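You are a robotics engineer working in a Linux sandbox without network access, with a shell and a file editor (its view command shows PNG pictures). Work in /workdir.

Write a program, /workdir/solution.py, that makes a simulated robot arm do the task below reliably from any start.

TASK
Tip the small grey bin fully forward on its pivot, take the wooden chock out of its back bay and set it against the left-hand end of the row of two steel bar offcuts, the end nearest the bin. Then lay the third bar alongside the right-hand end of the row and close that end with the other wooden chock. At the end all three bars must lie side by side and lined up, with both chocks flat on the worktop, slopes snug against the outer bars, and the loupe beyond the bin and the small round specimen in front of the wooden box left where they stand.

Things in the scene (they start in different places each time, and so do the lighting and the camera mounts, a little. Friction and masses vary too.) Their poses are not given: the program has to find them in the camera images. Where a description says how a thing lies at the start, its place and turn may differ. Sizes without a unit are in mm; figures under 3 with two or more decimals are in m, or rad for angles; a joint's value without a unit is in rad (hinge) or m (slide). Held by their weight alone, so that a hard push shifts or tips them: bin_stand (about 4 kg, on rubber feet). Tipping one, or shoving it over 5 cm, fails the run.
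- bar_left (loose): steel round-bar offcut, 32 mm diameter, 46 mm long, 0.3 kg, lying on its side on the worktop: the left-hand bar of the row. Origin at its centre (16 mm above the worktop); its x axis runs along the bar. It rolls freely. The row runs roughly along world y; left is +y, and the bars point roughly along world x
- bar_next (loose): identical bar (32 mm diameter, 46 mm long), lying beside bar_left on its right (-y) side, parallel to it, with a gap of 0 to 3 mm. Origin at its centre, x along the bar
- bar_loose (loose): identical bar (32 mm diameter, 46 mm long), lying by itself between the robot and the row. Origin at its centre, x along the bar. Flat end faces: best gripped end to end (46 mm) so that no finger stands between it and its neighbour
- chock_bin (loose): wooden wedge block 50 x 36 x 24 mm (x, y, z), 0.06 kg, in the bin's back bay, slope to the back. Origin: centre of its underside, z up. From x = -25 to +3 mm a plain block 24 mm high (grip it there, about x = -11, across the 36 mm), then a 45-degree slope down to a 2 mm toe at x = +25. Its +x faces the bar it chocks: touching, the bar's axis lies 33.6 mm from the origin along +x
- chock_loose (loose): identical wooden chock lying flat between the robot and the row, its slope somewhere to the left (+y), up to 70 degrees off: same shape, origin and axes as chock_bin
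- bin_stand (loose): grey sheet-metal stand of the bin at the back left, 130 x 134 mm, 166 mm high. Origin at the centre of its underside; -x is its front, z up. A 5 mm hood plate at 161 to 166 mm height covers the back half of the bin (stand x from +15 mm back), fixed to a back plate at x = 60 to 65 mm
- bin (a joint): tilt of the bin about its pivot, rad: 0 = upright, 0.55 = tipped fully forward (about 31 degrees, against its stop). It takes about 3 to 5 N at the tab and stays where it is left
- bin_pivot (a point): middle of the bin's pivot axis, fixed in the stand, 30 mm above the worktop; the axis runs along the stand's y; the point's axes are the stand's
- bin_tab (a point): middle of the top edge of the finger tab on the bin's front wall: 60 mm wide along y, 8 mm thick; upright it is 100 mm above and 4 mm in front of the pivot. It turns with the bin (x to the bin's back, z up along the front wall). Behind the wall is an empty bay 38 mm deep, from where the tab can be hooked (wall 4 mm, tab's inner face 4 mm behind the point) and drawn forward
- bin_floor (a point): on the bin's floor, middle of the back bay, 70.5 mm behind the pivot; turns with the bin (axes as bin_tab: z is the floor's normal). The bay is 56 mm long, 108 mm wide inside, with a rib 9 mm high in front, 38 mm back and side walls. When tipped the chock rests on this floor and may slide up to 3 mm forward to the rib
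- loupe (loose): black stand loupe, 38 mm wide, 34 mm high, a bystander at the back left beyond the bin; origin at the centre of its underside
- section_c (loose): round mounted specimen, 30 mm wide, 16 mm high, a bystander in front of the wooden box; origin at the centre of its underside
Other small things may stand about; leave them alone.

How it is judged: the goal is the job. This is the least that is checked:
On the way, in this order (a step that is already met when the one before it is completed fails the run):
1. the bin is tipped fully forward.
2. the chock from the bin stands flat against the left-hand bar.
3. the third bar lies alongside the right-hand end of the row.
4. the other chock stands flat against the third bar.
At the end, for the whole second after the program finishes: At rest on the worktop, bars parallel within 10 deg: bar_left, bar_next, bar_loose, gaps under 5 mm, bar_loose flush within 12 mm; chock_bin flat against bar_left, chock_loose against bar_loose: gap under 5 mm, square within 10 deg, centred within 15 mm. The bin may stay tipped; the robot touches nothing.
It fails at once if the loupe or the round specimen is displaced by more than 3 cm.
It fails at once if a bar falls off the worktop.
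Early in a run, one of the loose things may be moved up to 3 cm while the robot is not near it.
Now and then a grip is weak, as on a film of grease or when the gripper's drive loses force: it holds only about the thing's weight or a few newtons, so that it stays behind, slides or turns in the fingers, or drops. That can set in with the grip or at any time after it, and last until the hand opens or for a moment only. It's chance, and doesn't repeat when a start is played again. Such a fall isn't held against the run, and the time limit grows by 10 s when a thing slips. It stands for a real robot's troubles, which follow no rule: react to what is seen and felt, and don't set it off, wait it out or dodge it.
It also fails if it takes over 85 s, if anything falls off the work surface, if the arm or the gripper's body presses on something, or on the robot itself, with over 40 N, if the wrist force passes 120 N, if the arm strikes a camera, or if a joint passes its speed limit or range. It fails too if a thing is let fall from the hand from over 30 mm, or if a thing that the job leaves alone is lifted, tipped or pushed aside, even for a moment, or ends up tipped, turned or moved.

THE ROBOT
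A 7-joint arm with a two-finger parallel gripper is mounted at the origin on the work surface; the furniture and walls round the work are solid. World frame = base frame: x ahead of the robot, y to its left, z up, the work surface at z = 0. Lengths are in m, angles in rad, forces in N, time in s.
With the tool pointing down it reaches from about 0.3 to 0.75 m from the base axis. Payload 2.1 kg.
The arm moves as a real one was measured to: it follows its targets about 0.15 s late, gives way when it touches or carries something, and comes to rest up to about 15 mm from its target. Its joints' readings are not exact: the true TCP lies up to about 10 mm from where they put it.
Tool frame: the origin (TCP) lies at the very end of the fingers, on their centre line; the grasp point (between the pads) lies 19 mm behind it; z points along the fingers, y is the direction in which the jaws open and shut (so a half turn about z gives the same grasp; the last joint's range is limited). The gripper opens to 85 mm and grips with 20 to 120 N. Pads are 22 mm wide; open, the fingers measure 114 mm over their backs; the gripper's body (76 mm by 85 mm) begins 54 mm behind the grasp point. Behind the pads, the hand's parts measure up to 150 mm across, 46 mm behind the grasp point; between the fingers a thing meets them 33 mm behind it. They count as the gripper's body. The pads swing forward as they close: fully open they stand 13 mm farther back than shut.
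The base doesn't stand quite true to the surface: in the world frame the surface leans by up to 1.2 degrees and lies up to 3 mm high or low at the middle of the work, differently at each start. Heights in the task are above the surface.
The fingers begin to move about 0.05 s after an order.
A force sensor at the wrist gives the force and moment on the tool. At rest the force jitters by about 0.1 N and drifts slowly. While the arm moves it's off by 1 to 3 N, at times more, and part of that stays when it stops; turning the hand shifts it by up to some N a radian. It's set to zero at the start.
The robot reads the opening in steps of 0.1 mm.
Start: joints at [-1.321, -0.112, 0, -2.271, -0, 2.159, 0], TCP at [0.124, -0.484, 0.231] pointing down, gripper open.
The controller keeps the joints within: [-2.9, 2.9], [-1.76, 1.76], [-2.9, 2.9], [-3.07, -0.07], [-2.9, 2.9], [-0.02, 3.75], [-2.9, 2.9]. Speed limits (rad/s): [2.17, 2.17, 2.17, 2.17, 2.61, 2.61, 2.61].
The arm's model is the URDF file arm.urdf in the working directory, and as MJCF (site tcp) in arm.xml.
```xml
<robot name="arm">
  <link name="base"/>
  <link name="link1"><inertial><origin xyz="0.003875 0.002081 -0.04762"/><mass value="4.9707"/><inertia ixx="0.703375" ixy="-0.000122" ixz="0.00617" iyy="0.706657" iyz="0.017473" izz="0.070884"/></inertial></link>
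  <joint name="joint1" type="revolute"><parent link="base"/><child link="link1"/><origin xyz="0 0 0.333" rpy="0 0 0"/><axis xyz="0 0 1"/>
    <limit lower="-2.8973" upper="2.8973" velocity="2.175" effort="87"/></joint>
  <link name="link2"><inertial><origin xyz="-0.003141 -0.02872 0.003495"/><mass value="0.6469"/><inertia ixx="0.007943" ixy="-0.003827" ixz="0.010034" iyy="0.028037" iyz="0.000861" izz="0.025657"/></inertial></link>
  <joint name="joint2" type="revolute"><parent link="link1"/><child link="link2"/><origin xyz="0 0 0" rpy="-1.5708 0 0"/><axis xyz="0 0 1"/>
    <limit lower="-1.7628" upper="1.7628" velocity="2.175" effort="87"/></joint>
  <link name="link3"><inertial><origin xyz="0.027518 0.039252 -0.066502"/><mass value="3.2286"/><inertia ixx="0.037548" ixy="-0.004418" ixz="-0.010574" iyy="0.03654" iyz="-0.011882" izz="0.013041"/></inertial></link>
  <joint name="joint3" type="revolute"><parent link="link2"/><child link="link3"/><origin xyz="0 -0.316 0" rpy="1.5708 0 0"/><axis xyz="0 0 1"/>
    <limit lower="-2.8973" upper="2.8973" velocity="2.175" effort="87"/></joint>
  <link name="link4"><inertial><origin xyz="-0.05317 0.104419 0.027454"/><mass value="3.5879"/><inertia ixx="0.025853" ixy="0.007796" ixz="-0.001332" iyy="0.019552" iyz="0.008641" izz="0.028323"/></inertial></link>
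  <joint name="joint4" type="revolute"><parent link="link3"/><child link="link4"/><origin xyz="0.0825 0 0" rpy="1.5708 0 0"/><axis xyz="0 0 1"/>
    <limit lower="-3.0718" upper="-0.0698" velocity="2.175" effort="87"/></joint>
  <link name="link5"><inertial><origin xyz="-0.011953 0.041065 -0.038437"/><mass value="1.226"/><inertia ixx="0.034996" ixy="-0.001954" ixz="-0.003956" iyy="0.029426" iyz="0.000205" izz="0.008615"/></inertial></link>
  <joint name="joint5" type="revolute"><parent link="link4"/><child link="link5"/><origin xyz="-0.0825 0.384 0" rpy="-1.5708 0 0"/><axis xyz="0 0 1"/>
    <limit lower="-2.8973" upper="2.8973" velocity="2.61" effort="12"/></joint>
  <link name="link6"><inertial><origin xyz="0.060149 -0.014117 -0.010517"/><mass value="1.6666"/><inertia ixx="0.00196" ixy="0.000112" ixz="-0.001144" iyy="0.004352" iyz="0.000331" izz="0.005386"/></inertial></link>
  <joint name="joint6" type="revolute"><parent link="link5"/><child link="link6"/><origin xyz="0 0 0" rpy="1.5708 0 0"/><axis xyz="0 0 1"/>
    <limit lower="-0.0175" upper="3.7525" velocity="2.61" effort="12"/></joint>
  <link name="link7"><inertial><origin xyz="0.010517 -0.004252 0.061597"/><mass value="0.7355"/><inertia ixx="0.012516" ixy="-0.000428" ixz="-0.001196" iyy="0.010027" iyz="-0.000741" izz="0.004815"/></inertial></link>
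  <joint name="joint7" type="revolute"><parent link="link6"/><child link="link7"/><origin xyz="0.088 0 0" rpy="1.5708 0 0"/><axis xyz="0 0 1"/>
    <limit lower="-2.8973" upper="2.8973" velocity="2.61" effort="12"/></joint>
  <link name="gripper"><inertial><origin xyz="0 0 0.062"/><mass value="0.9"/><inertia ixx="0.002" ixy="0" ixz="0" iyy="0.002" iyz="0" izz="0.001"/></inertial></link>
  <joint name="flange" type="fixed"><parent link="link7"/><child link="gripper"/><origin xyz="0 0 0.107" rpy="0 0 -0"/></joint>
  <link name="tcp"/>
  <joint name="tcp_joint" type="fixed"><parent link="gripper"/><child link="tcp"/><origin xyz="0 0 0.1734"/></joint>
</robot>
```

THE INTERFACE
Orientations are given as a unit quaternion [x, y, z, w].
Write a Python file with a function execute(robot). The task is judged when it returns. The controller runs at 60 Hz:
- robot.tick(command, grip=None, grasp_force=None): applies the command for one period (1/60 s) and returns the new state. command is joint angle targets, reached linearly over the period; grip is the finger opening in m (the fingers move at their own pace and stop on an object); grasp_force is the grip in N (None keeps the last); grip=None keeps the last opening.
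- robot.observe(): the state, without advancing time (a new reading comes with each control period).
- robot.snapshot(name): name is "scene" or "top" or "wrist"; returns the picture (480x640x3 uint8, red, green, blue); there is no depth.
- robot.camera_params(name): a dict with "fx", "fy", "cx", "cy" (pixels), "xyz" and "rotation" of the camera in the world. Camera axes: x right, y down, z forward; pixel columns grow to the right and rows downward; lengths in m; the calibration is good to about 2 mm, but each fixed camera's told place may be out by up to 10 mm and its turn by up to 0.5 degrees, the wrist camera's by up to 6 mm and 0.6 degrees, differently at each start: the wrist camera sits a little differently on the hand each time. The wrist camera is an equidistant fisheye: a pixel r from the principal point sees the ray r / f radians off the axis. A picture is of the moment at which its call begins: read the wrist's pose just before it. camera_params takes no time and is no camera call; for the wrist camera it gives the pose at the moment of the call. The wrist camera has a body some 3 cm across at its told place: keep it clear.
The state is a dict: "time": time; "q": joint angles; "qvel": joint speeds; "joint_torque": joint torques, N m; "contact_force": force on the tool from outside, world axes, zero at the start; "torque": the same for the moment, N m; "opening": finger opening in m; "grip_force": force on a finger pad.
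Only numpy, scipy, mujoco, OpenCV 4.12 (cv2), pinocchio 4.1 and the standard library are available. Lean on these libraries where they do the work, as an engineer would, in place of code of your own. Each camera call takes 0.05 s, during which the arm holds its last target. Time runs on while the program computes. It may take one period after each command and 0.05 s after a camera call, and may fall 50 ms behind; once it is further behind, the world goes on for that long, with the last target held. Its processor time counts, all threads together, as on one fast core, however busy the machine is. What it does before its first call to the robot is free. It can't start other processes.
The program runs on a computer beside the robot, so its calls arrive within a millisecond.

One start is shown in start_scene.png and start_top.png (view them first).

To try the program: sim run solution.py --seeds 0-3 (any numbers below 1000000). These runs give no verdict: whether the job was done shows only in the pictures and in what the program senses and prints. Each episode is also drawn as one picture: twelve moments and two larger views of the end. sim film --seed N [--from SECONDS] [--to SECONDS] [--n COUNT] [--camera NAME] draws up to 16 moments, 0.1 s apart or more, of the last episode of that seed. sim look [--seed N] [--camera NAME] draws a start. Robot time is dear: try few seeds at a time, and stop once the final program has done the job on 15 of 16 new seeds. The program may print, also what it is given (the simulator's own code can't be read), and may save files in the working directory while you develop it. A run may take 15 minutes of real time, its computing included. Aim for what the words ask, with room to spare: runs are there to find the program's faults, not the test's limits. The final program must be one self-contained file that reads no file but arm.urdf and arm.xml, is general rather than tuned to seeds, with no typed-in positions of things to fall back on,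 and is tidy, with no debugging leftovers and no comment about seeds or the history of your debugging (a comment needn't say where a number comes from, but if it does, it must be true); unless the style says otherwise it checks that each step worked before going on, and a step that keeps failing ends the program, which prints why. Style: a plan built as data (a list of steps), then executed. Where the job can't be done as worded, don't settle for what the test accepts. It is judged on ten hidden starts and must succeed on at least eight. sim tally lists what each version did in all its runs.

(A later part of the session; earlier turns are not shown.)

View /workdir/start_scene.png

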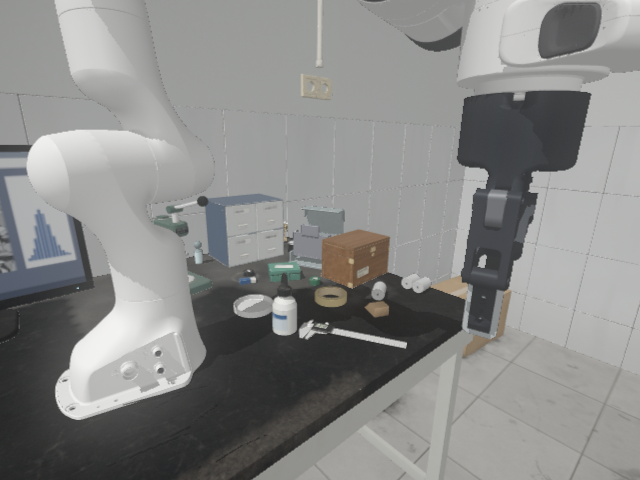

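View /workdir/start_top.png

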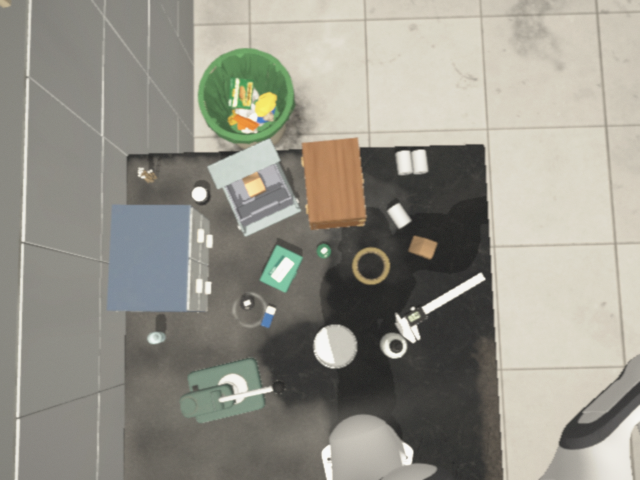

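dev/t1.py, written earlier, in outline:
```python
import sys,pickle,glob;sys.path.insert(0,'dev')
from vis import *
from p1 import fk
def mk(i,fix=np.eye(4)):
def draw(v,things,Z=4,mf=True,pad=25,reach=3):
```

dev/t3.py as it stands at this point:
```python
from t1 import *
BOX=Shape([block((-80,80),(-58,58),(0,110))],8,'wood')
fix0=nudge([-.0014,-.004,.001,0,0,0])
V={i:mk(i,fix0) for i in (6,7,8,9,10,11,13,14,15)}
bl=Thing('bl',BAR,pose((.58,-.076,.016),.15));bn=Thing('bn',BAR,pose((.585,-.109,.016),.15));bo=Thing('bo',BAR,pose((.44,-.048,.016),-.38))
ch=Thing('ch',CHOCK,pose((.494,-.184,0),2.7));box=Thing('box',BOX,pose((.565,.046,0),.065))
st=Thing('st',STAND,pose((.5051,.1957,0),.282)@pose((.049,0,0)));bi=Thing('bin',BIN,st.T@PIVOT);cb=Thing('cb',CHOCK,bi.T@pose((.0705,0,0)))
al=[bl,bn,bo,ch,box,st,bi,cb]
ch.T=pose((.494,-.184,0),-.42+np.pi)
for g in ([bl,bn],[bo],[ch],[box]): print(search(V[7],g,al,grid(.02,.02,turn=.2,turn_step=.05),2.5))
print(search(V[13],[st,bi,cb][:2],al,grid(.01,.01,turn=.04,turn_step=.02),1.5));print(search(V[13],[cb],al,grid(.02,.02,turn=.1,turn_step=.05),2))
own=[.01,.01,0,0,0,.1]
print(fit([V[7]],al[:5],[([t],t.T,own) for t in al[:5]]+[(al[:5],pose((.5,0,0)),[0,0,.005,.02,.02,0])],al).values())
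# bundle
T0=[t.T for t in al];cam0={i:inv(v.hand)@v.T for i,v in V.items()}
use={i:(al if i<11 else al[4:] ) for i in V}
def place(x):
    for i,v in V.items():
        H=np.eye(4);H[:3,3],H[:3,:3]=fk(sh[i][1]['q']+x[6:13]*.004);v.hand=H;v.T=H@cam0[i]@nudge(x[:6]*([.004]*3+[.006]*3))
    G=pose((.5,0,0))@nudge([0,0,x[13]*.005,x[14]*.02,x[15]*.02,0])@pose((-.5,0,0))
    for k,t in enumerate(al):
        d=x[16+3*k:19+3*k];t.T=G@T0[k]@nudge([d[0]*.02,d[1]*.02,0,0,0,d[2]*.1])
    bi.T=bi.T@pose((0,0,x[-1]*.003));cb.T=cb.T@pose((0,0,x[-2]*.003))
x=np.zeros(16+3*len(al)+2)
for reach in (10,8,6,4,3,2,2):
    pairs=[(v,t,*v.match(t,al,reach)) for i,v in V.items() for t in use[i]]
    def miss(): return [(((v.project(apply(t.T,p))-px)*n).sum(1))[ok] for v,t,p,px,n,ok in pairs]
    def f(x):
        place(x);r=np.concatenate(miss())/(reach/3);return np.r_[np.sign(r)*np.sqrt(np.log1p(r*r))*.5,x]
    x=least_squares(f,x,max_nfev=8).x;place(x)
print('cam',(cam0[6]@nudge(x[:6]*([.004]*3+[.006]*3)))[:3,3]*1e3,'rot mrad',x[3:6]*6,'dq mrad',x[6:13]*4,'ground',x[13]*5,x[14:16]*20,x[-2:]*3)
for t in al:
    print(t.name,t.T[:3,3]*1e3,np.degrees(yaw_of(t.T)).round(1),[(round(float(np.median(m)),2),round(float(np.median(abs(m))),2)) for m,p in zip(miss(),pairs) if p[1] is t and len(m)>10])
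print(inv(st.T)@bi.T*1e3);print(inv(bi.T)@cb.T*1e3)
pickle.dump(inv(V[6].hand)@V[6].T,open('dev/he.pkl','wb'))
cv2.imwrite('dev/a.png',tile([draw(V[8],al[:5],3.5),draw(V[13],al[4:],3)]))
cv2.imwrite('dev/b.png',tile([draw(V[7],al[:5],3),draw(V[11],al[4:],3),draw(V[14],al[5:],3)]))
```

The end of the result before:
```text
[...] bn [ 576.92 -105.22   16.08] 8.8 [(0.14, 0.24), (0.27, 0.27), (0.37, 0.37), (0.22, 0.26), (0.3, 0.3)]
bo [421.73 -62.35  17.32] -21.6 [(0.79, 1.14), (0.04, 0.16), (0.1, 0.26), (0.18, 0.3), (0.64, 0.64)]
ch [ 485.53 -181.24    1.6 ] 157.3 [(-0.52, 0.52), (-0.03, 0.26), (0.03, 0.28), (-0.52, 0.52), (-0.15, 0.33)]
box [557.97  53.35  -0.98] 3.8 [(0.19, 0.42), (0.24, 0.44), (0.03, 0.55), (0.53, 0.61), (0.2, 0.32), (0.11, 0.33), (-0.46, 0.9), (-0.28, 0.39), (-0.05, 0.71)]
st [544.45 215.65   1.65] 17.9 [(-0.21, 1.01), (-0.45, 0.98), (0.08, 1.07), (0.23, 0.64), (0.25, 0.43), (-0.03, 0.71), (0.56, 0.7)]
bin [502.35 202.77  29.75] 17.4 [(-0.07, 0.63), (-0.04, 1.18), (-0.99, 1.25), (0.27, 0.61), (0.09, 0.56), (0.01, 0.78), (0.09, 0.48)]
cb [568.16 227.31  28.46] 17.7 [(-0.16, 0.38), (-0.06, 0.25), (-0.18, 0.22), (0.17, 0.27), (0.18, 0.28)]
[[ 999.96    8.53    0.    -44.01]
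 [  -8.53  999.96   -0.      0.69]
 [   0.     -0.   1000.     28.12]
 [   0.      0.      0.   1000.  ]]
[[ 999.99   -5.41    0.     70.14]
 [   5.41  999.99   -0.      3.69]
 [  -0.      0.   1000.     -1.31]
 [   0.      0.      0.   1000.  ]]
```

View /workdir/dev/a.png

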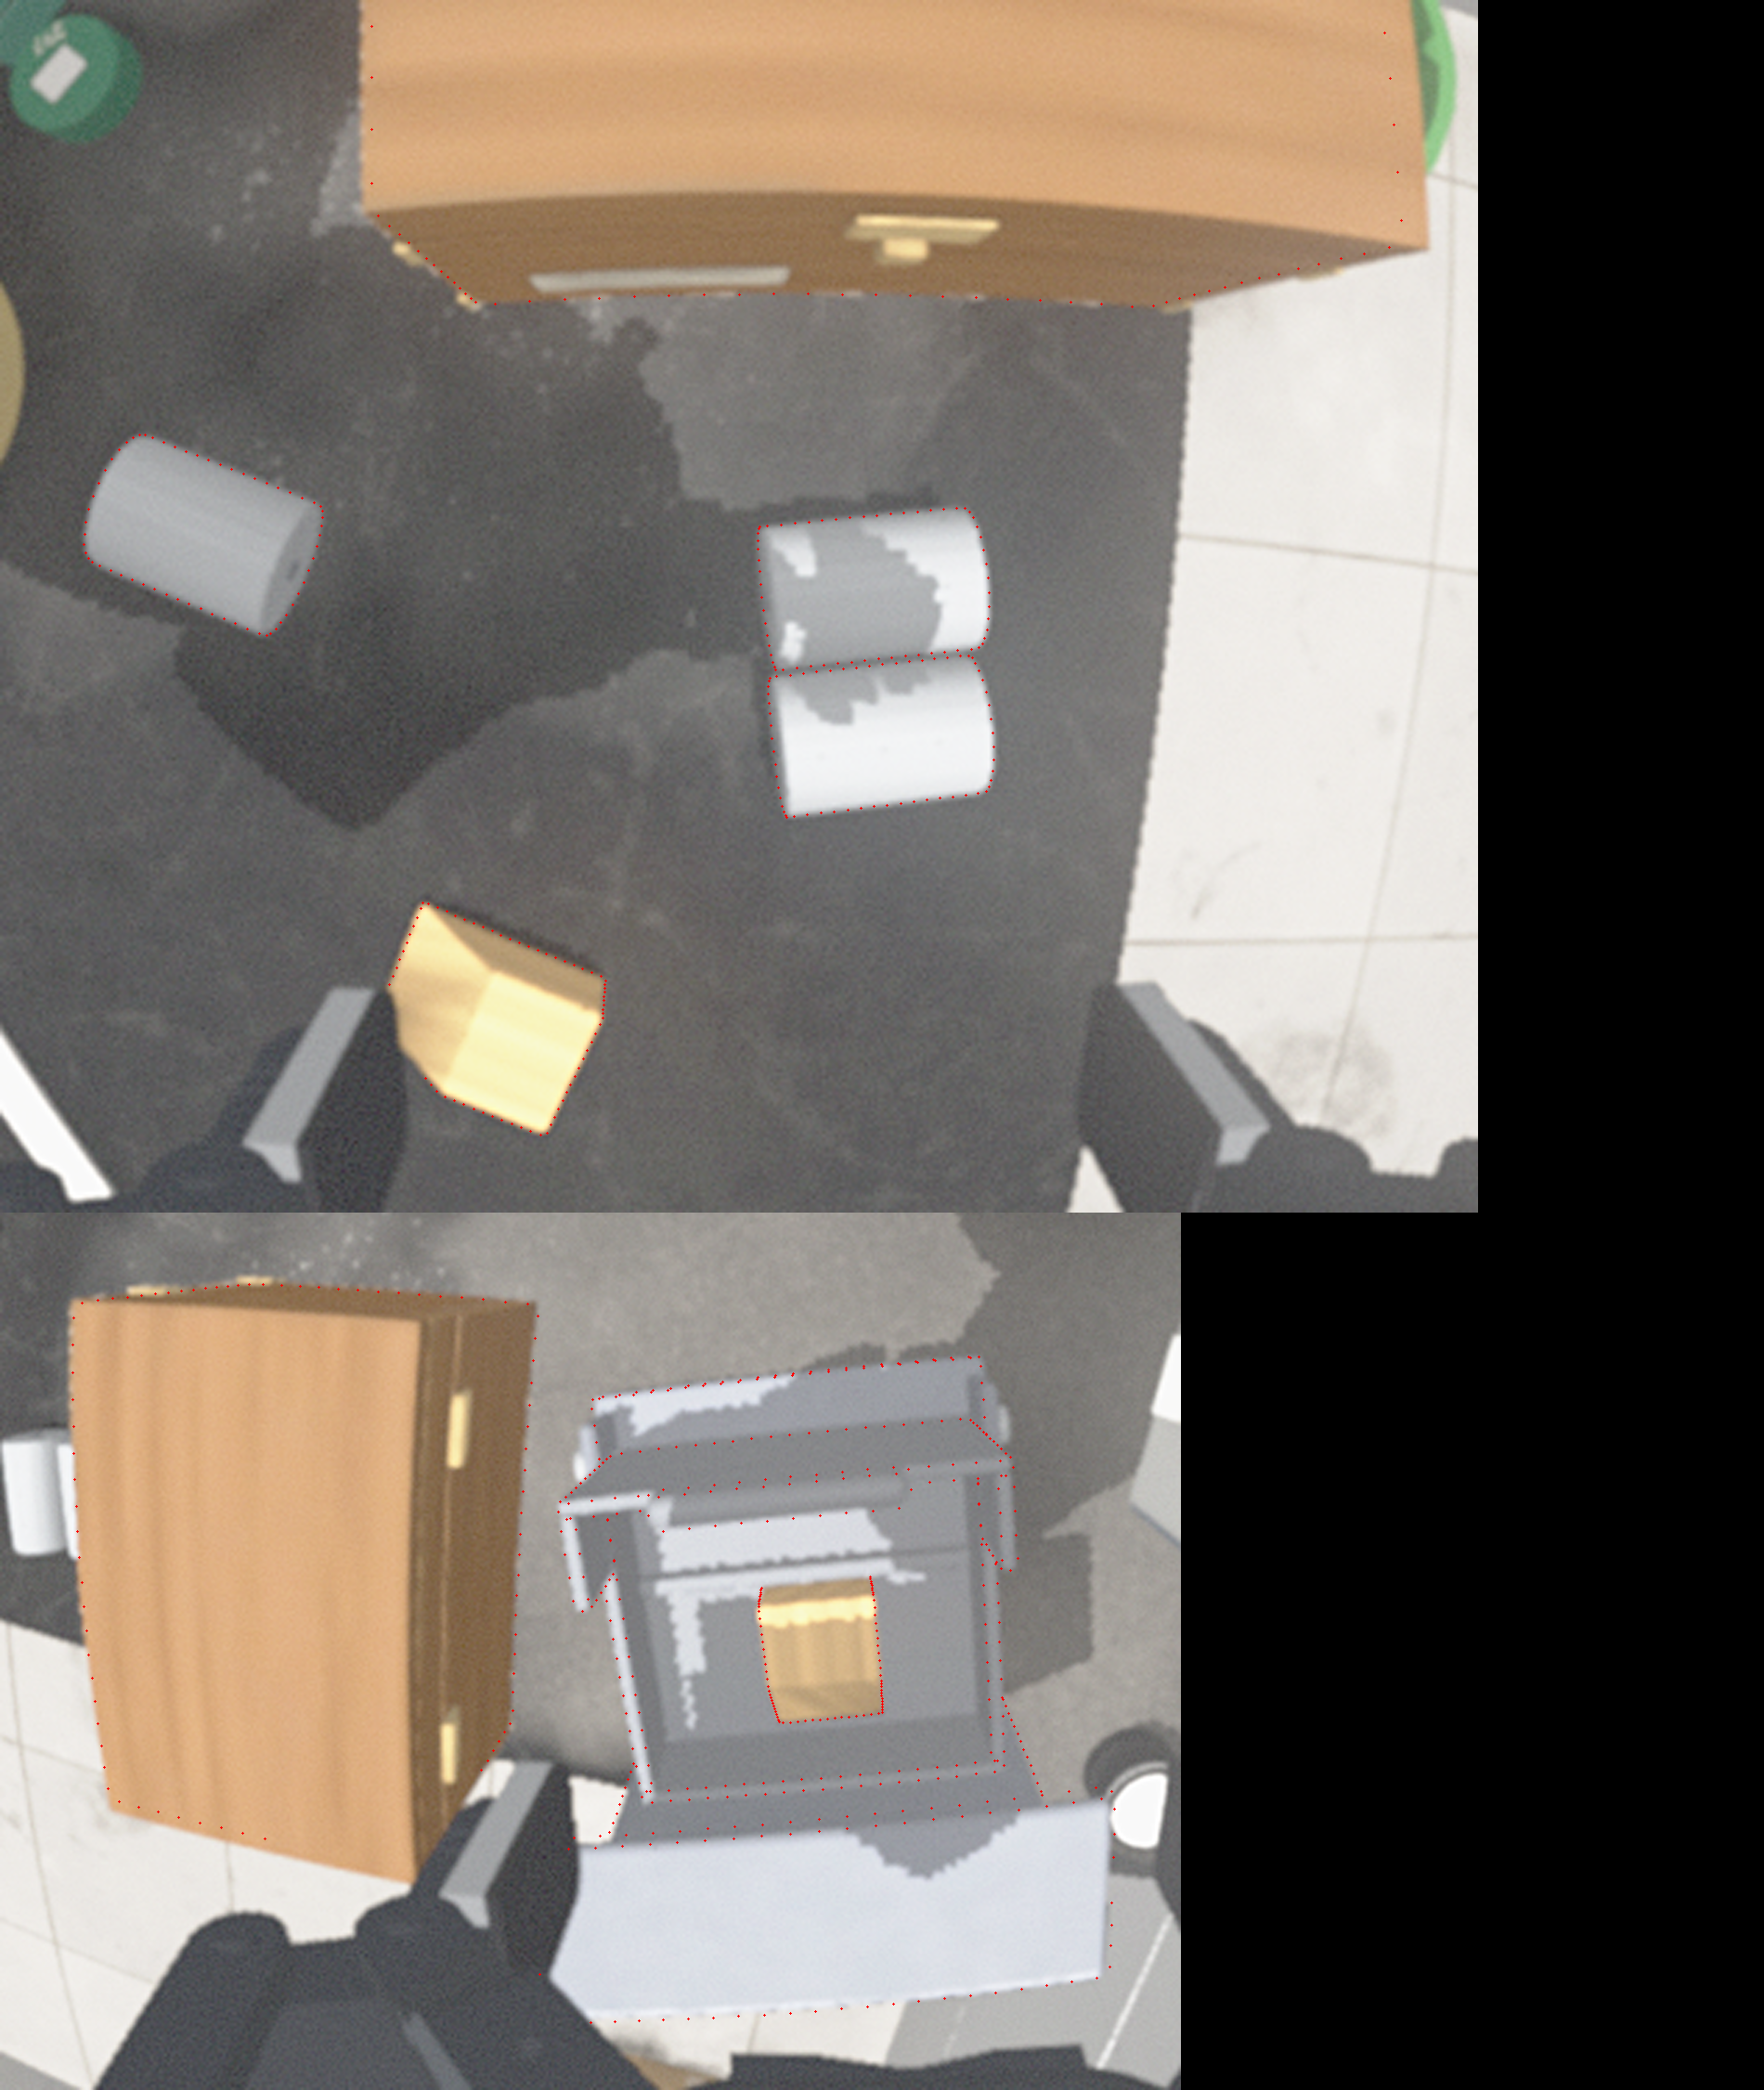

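```bash
cd /workdir; python3 - <<'E'
s=open('dev/t3.py').read()
s=s.replace("# bundle","""BINn=None
knots={}
for t in (box,st,bi):
    knots[t]=[np.unique(t.shape.corners[:,a].round(6)) for a in range(3)]
fixed={(st,0):[.015,.06,.065,-.065],(st,2):[0,.161,.166],(box,2):[0],(bi,0):[0],(bi,2):[]}
keys=[(t,a,k) for t in knots for a in range(3) for k in knots[t][a] if not any(abs(k-f)<1e-5 for f in fixed.get((t,a),[]))]
base={t:t.shape.points.copy() for t in knots}
def morph(t,p,y):
    if t not in knots: return p
    o={k:v for k,v in zip(keys,y)}
    return p+np.stack([np.interp(p[:,a],knots[t][a],[o.get((t,a,k),0)*.003 for k in knots[t][a]]) for a in range(3)],1)
""")
a=s.index("x=np.zeros(16");b=s.index("print('cam'")
s=s[:a]+"""N=16+3*len(al)+2;K=len(keys);X=np.zeros(N+K+6*len(V))
def pl(X):
    place(np.r_[X[:N-1],0])
    for k,v in enumerate(V.values()): v.T=v.T@nudge(X[N+K+6*k:N+K+6*k+6]*([.0004]*3+[.0015]*3))
for reach in (10,8,6,4,3,2,2):
    pairs=[]
    for i,v in V.items():
        for t in use[i]:
            p,px,n,ok=v.match(t,al,reach)
            if t in knots and len(p):
                idx=[np.argmin(np.linalg.norm(t.shape.points-k,axis=1)) for k in p];p=base[t][idx]
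            pairs.append((v,t,p,px,n,ok))
    def miss(): return [(((v.project(apply(t.T,morph(t,p,Y)))-px)*n).sum(1))[ok] for v,t,p,px,n,ok in pairs]
    def f(X):
        global Y
        Y=X[N:N+K];pl(X);r=np.concatenate(miss())/(reach/3);return np.r_[np.sign(r)*np.sqrt(np.log1p(r*r))*.5,X]
    X=least_squares(f,X,max_nfev=8).x;f(X)
    for t in knots:
        t.shape.points=morph(t,base[t],Y)
        if t is st or t is bi:
            if not hasattr(t,'f0'): t.f0=[k.copy() for k in t.shape.faces]
            t.shape.faces=[np.c_[k[:,:3],-(morph(t,-k[:,:3]*k[:,3:],Y)*k[:,:3]).sum(1)] for k in t.f0]
x=X[:N]
for (t,a,k),y in zip(keys,Y): print(t.name,'xyz'[a],round(k*1e3,1),round(k*1e3+y*3,1),end=' | ')
print();print(X[N+K:].reshape(-1,6))
"""+s[b:]
s=s.replace("pickle.dump(inv(V[6].hand)@V[6].T","pickle.dump(cam0[6]@nudge(x[:6]*([.004]*3+[.006]*3))")
s=s.replace("(-80,80),(-58,58),(0,110)","(-82,82),(-58,58),(0,112)")
open('dev/t4.py','w').write(s)
E
python3 dev/t4.py
```

View /workdir/dev/b.png

```text
0.8857399
0.58456147
0.9936355
0.9074071
0.591983
0.9817824
dict_values([np.float64(1.0), np.float64(1.0), np.float64(0.5806451612903226), np.float64(0.9634146341463414), np.float64(0.9285714285714286)])
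box x -82.0 -82.8 | box x 82.0 82.7 | box y -58.0 -57.6 | box y 58.0 57.7 | box z 112.0 112.4 | st y -67.0 -66.8 | st y 67.0 67.0 | st z 6.0 0.3 | bin x -8.0 -7.1 | bin x -4.0 -3.8 | bin x 25.0 26.0 | bin x 98.5 101.4 | bin x 102.5 101.4 | bin y -58.0 -58.4 | bin y -54.0 -54.7 | bin y -30.0 -29.1 | bin y 30.0 29.2 | bin y 54.0 54.8 | bin y 58.0 58.3 | bin z -4.0 -5.2 | bin z 0.0 -6.7 | bin z 38.0 32.1 | bin z 75.0 67.8 | bin z 92.0 94.5 | bin z 100.0 94.7 | 
[[-0.48 -0.65 -0.48  0.63  0.27 -0.2 ]
 [ 0.06  0.06  0.45  0.05  0.01  0.15]
 [ 0.49  0.46 -0.69 -0.27  0.57 -0.08]
 [ 0.03 -0.14  0.04  0.31 -0.3   1.  ]
 [-0.04 -0.25 -0.78  0.4  -0.19  0.18]
 [-0.2  -0.05  0.19 -0.03 -0.2  -0.09]
 [ 0.89  0.87  0.23 -1.21  1.36 -1.01]
 [ 0.01  0.48  1.11 -1.28 -0.13 -0.41]
 [-0.83 -0.77 -0.07  1.57 -0.97  0.08]]
cam [ -72.6    10.38 -141.5 ] rot mrad [ 4.14  9.92 -9.02] dq mrad [-1.44 -1.59  3.    2.24 13.13 -9.21 -5.27] ground 2.8422629614108197 [9.18 9.13] [-5.77 -0.  ]
bl [573.57 -73.77  14.8 ] 8.4 [(0.21, 0.26), (0.23, 0.27), (0.27, 0.36), (0.13, 0.2), (0.1, 0.18)]
bn [ 577.5  -107.76   15.17] 8.5 [(0.19, 0.21), (0.23, 0.23), (0.21, 0.25), (0.11, 0.19), (0.13, 0.21)]
bo [421.89 -64.03  17.21] -22.0 [(0.73, 0.77), (0.04, 0.14), (0.05, 0.21), (0.18, 0.28), (0.54, 0.54)]
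ch [ 485.11 -183.48    1.66] 156.9 [(-0.56, 0.56), (-0.05, 0.23), (-0.05, 0.22), (-0.54, 0.54), (-0.14, 0.37)]
box [561.35  51.43  -2.58] 3.5 [(0.33, 0.35), (0.13, 0.31), (-0.1, 0.32), (0.54, 0.55), (0.22, 0.31), (-0.01, 0.27), (0.1, 0.32), (-0.29, 0.38), (-0.18, 0.34)]
st [546.66 215.09   4.39] 17.9 [(0.06, 0.15), (-0.15, 0.2), (0.04, 0.17), (0.1, 0.28), (-0.08, 0.38), (-0.05, 0.47), (-0.05, 0.26)]
bin [503.05 201.64  34.67] 17.5 [(0.04, 0.65), (0.06, 0.37), (-0.4, 0.84), (0.02, 0.29), (0.01, 0.26), (-0.03, 0.39), (-0.02, 0.32)]
cb [570.16 226.53  28.51] 17.4 [(-0.02, 0.34), (0.07, 0.13), (0.09, 0.13), (0.05, 0.23), (0.56, 0.62)]
[[ 999.97    7.14   -0.    -45.81]
 [  -7.14  999.97    0.      0.94]
 [   0.     -0.   1000.     30.  ]
 [   0.      0.      0.   1000.  ]]
[[1000.      0.96   -0.     71.52]
 [  -0.96 1000.      0.      3.53]
 [  -0.     -0.   1000.     -5.77]
 [   0.      0.      0.   1000.  ]]
```

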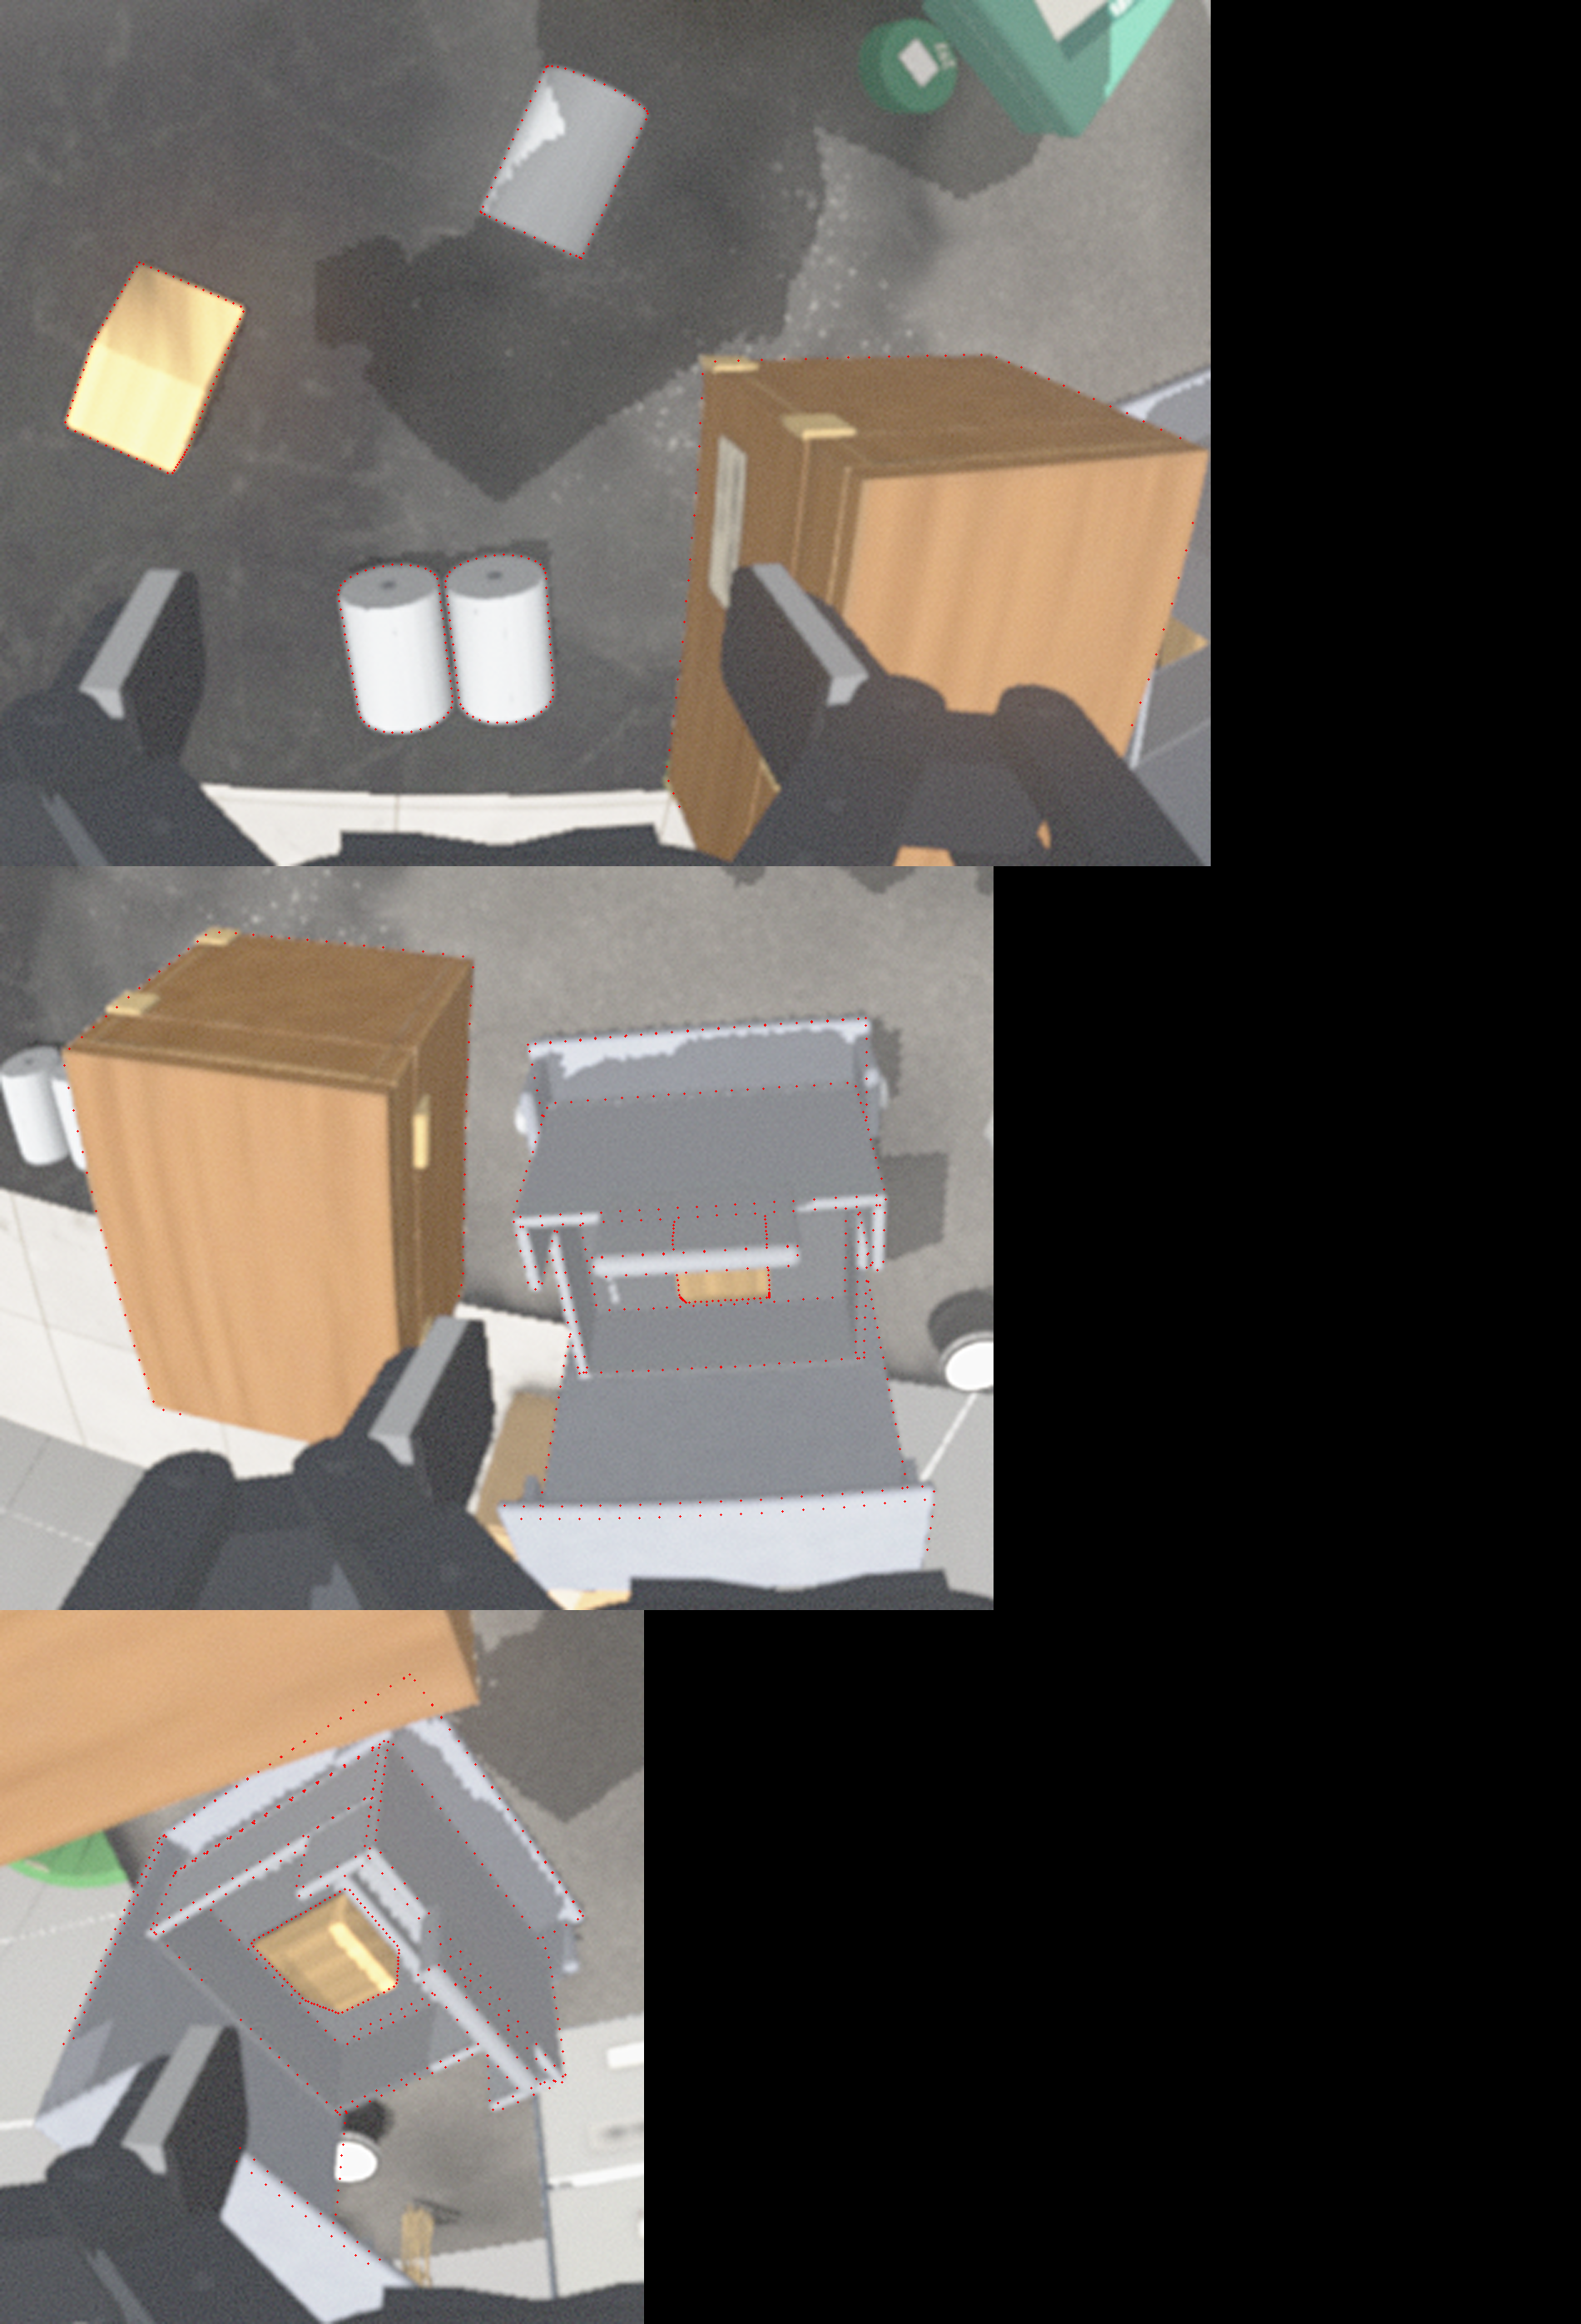

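```bash
cd /workdir; cat > dev/t5.py <<'E'
from t1 import *
he=pickle.load(open('dev/he.pkl','rb'));ims=[]
for i in (2,3,4):
    v=mk(i);v.T=v.hand@he
    t=Thing('pads',Shape(pad_solids(v.opening),1.),v.hand.copy());ims.append(draw(v,[t],6,False,pad=12))
cv2.imwrite('dev/a.png',tile(ims))
E
python3 dev/t5.py
```

View /workdir/dev/a.png

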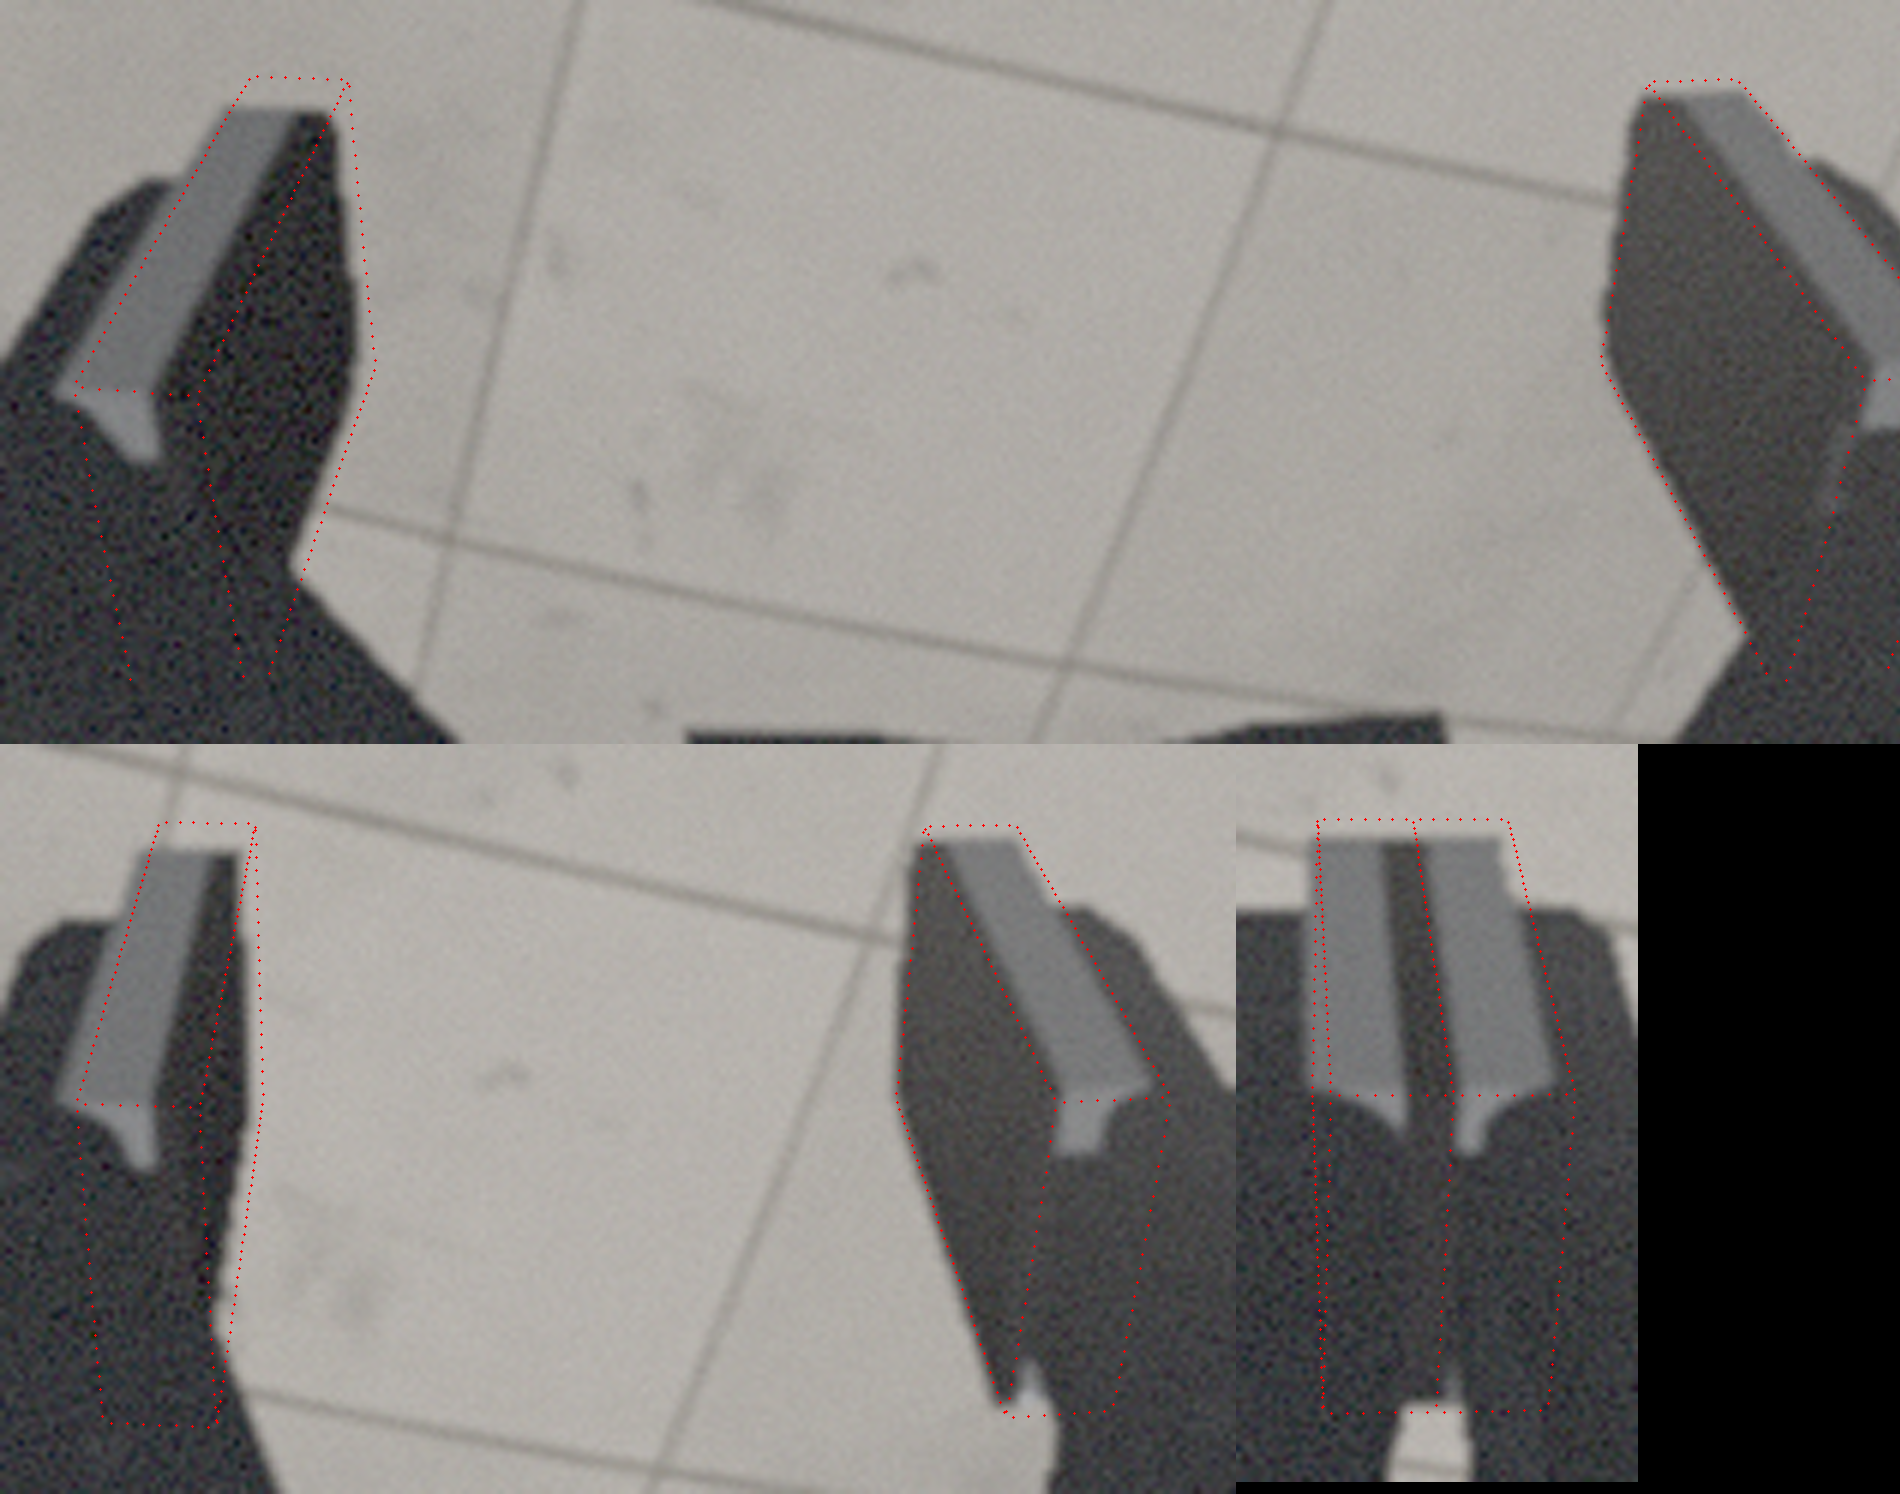

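```bash
cd /workdir; cat > dev/t5.py <<'E'
from t1 import *
def pads(opening,tip,inner,th,root=11):
    y,z=opening/2/MM+inner,-pad_retreat(opening)/MM
    return [np.vstack([block((-tip,tip),(s*y,s*(y+th)),(z,)),block((-root,root),(s*y,s*(y+th)),(z-37.5,))]) for s in (-1,1)]
V=[mk(2),mk(3)]
for a in [(11,0,6.6),(10,0,6.6),(9.5,0,6.6),(10,.3,6.4),(9.5,.3,6.4),(10,.6,6.2),(9.7,.6,6.2),(10,.3,6.4,10.5),(10.3,.3,6.4)]:
  out=[]
  for v in V:
    t=Thing('pads',Shape(pads(v.opening,*a),1.,'black'),v.hand@pose((.001,.004,-.002)))
    l=Thing('links',Shape(link_solids(v.opening),200,'black'),t.T)
    r=fit([v],[t],[([t],t.T,[.005]*3+[0,0,.008])],[l],(8,5,3,2,2),mask_fingers=False)
    p,px,n,ok=v.match(t,[l],2,False);e=((v.project(apply(t.T,p))-px)*n).sum(1)[ok]
    D=inv(v.hand)@t.T;out+=[D[:3,3]*1e3,np.degrees(yaw_of(D)).round(2),r[t].round(2),np.mean(abs(e)).round(2)]
  print(a,*out)
he=pickle.load(open('dev/he.pkl','rb'));v=V[0]
print('BA says',apply(inv(v.hand)@v.T@inv(he),np.array([0,0,-.025]))*1e3+[0,0,25])
E
python3 dev/t5.py
```

```text
(11, 0, 6.6) [ 1.38  4.03 -1.15] -0.35 0.69 0.47 [ 1.88  3.9  -4.19] -0.46 0.77 0.6
(10, 0, 6.6) [ 1.69  4.05 -1.49] -0.3 0.73 0.59 [ 1.51  4.05 -2.72] -0.35 0.91 0.36
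(9.5, 0, 6.6) [ 1.9   4.06 -1.12] -0.32 0.72 0.52 [ 1.42  4.09 -2.07] -0.36 0.86 0.39
(10, 0.3, 6.4) [ 2.3   3.99 -0.55] -0.33 0.7 0.62 [ 2.37  3.99 -0.8 ] -0.34 0.84 0.46
(9.5, 0.3, 6.4) [ 2.48  3.99 -0.14] -0.33 0.71 0.38 [ 2.27  4.03 -0.18] -0.31 0.83 0.52
(10, 0.6, 6.2) [3.05 3.94 0.4 ] -0.37 0.74 0.37 [3.42 3.91 1.37] -0.37 0.76 0.44
(9.7, 0.6, 6.2) [3.06 3.93 0.7 ] -0.35 0.72 0.34 [3.4  3.92 1.7 ] -0.36 0.76 0.41
(10, 0.3, 6.4, 10.5) [ 2.59  4.   -0.5 ] -0.34 0.72 0.46 [ 2.54  4.01 -0.56] -0.34 0.85 0.42
(10.3, 0.3, 6.4) [ 1.85  3.99 -0.25] -0.21 0.73 0.47 [ 2.32  3.96 -1.13] -0.3 0.84 0.45
BA says [ 2.03  3.   -0.6 ]
```

```bash
cd /workdir; mkdir -p dev/looks; time (for s in $(seq 0 47); do f=$(sim look --seed $s --camera top | awk '{print $2}'); cp $f dev/looks/$s.png; done); python3 -c "
import cv2,numpy as np
c=[cv2.imread(f'dev/looks/{i}.png')[115:315,190:500].copy() for i in range(48)]
for i,k in enumerate(c): cv2.putText(k,str(i),(3,190),0,.6,(0,255,255),2)
cv2.imwrite('dev/a.png',np.vstack([np.hstack(c[i:i+6]) for i in range(0,48,6)]))
"
```

View /workdir/dev/a.png

```text

real	5m35.669s
user	0m3.079s
sys	0m1.059s
```

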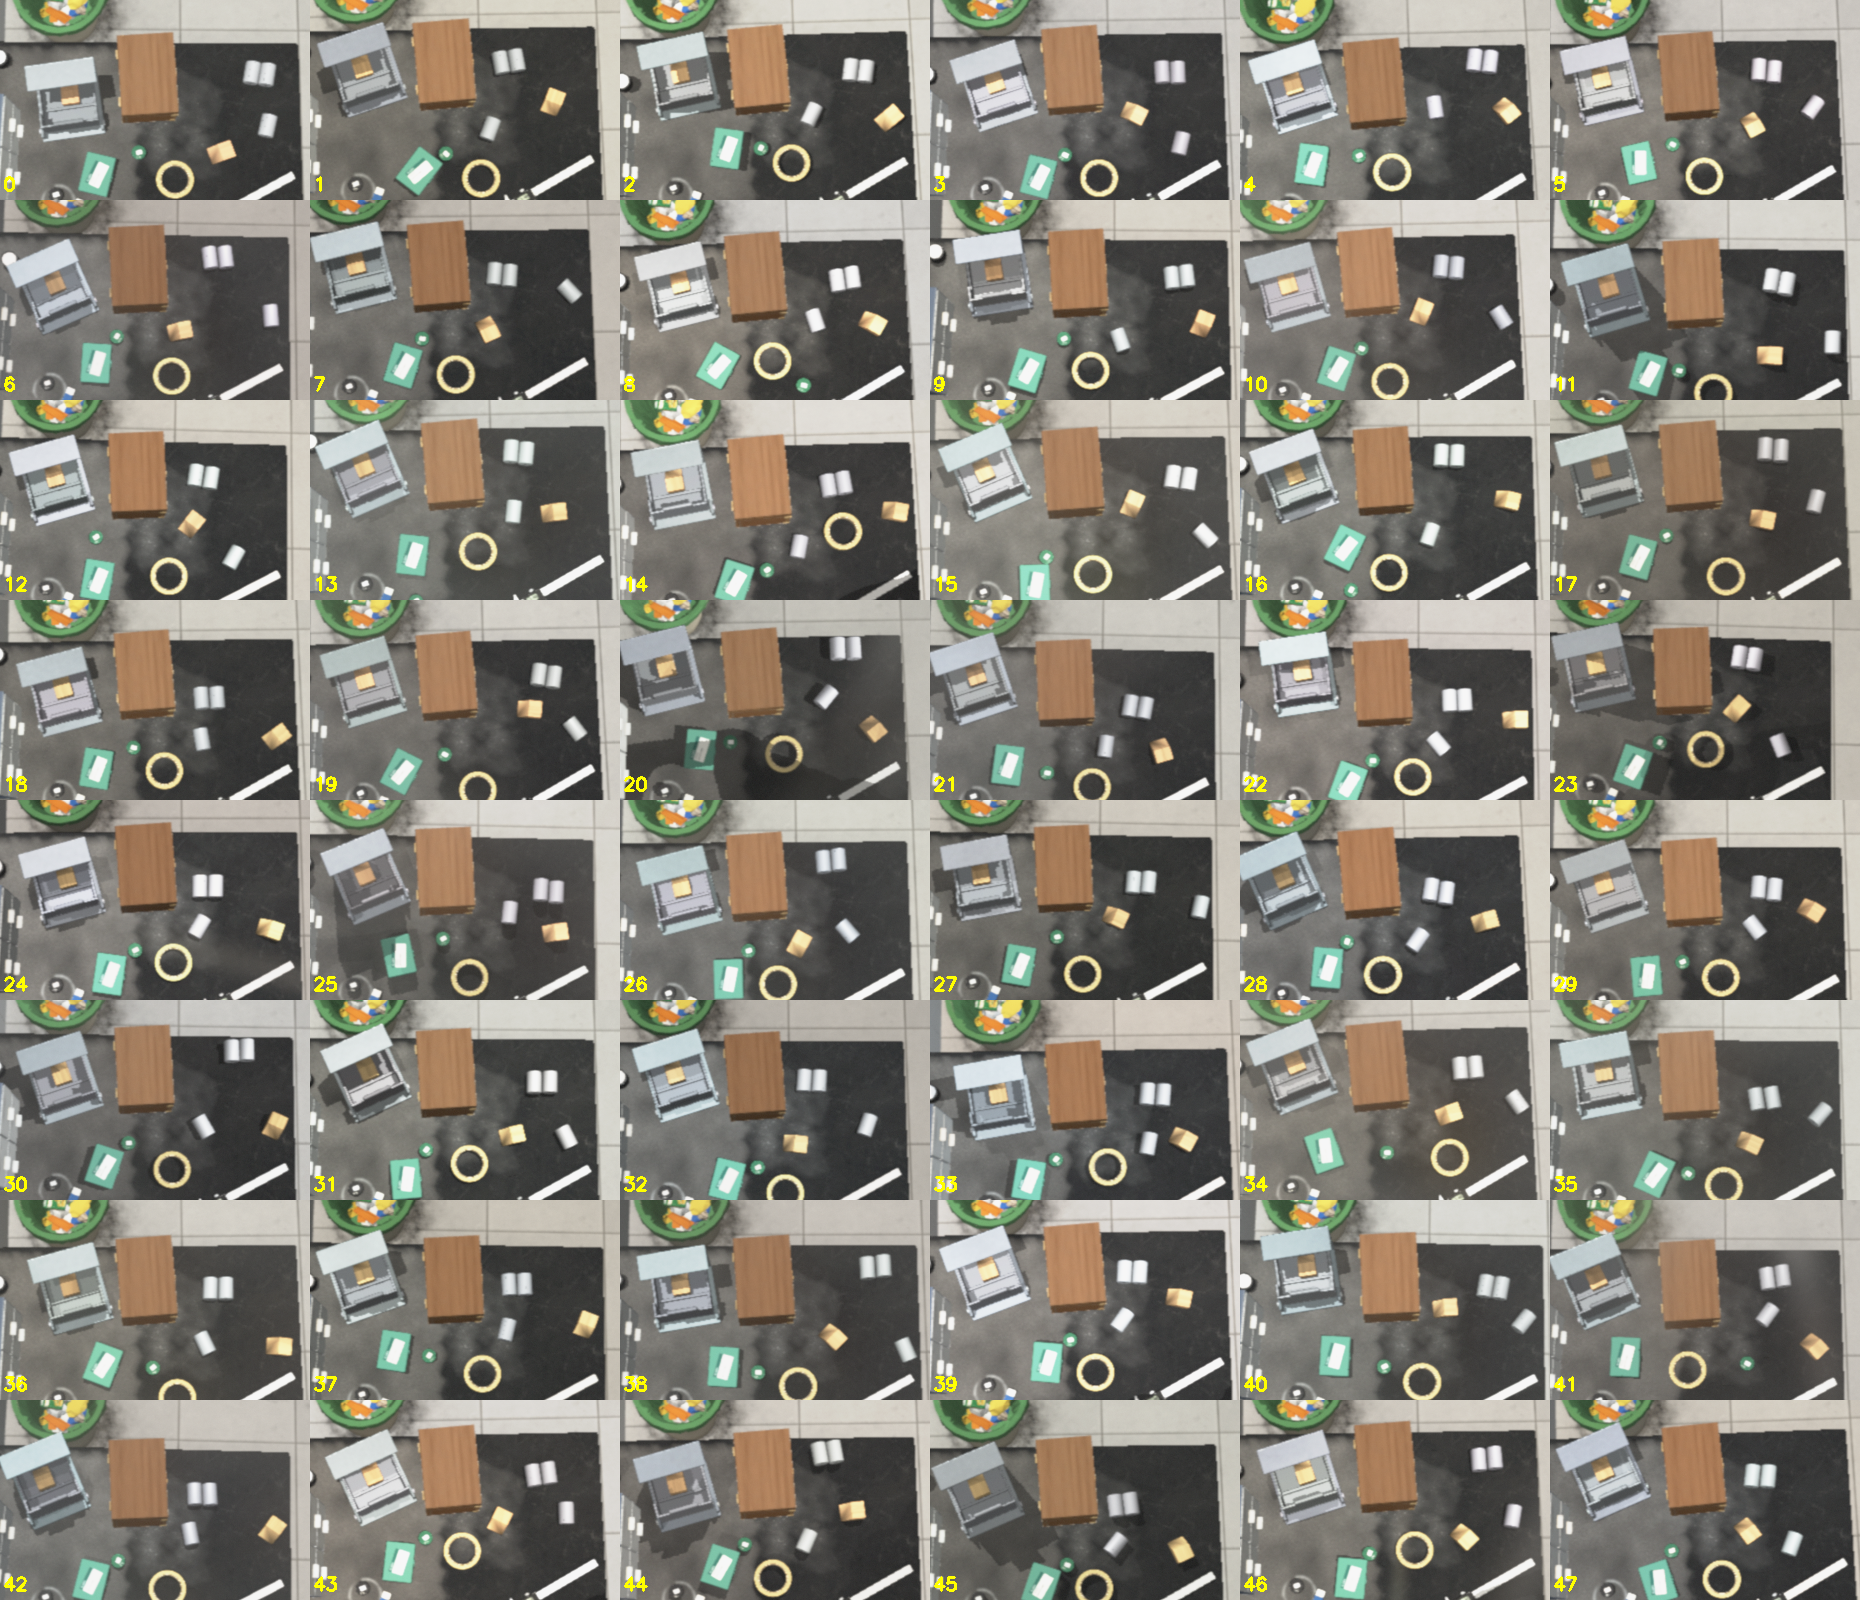

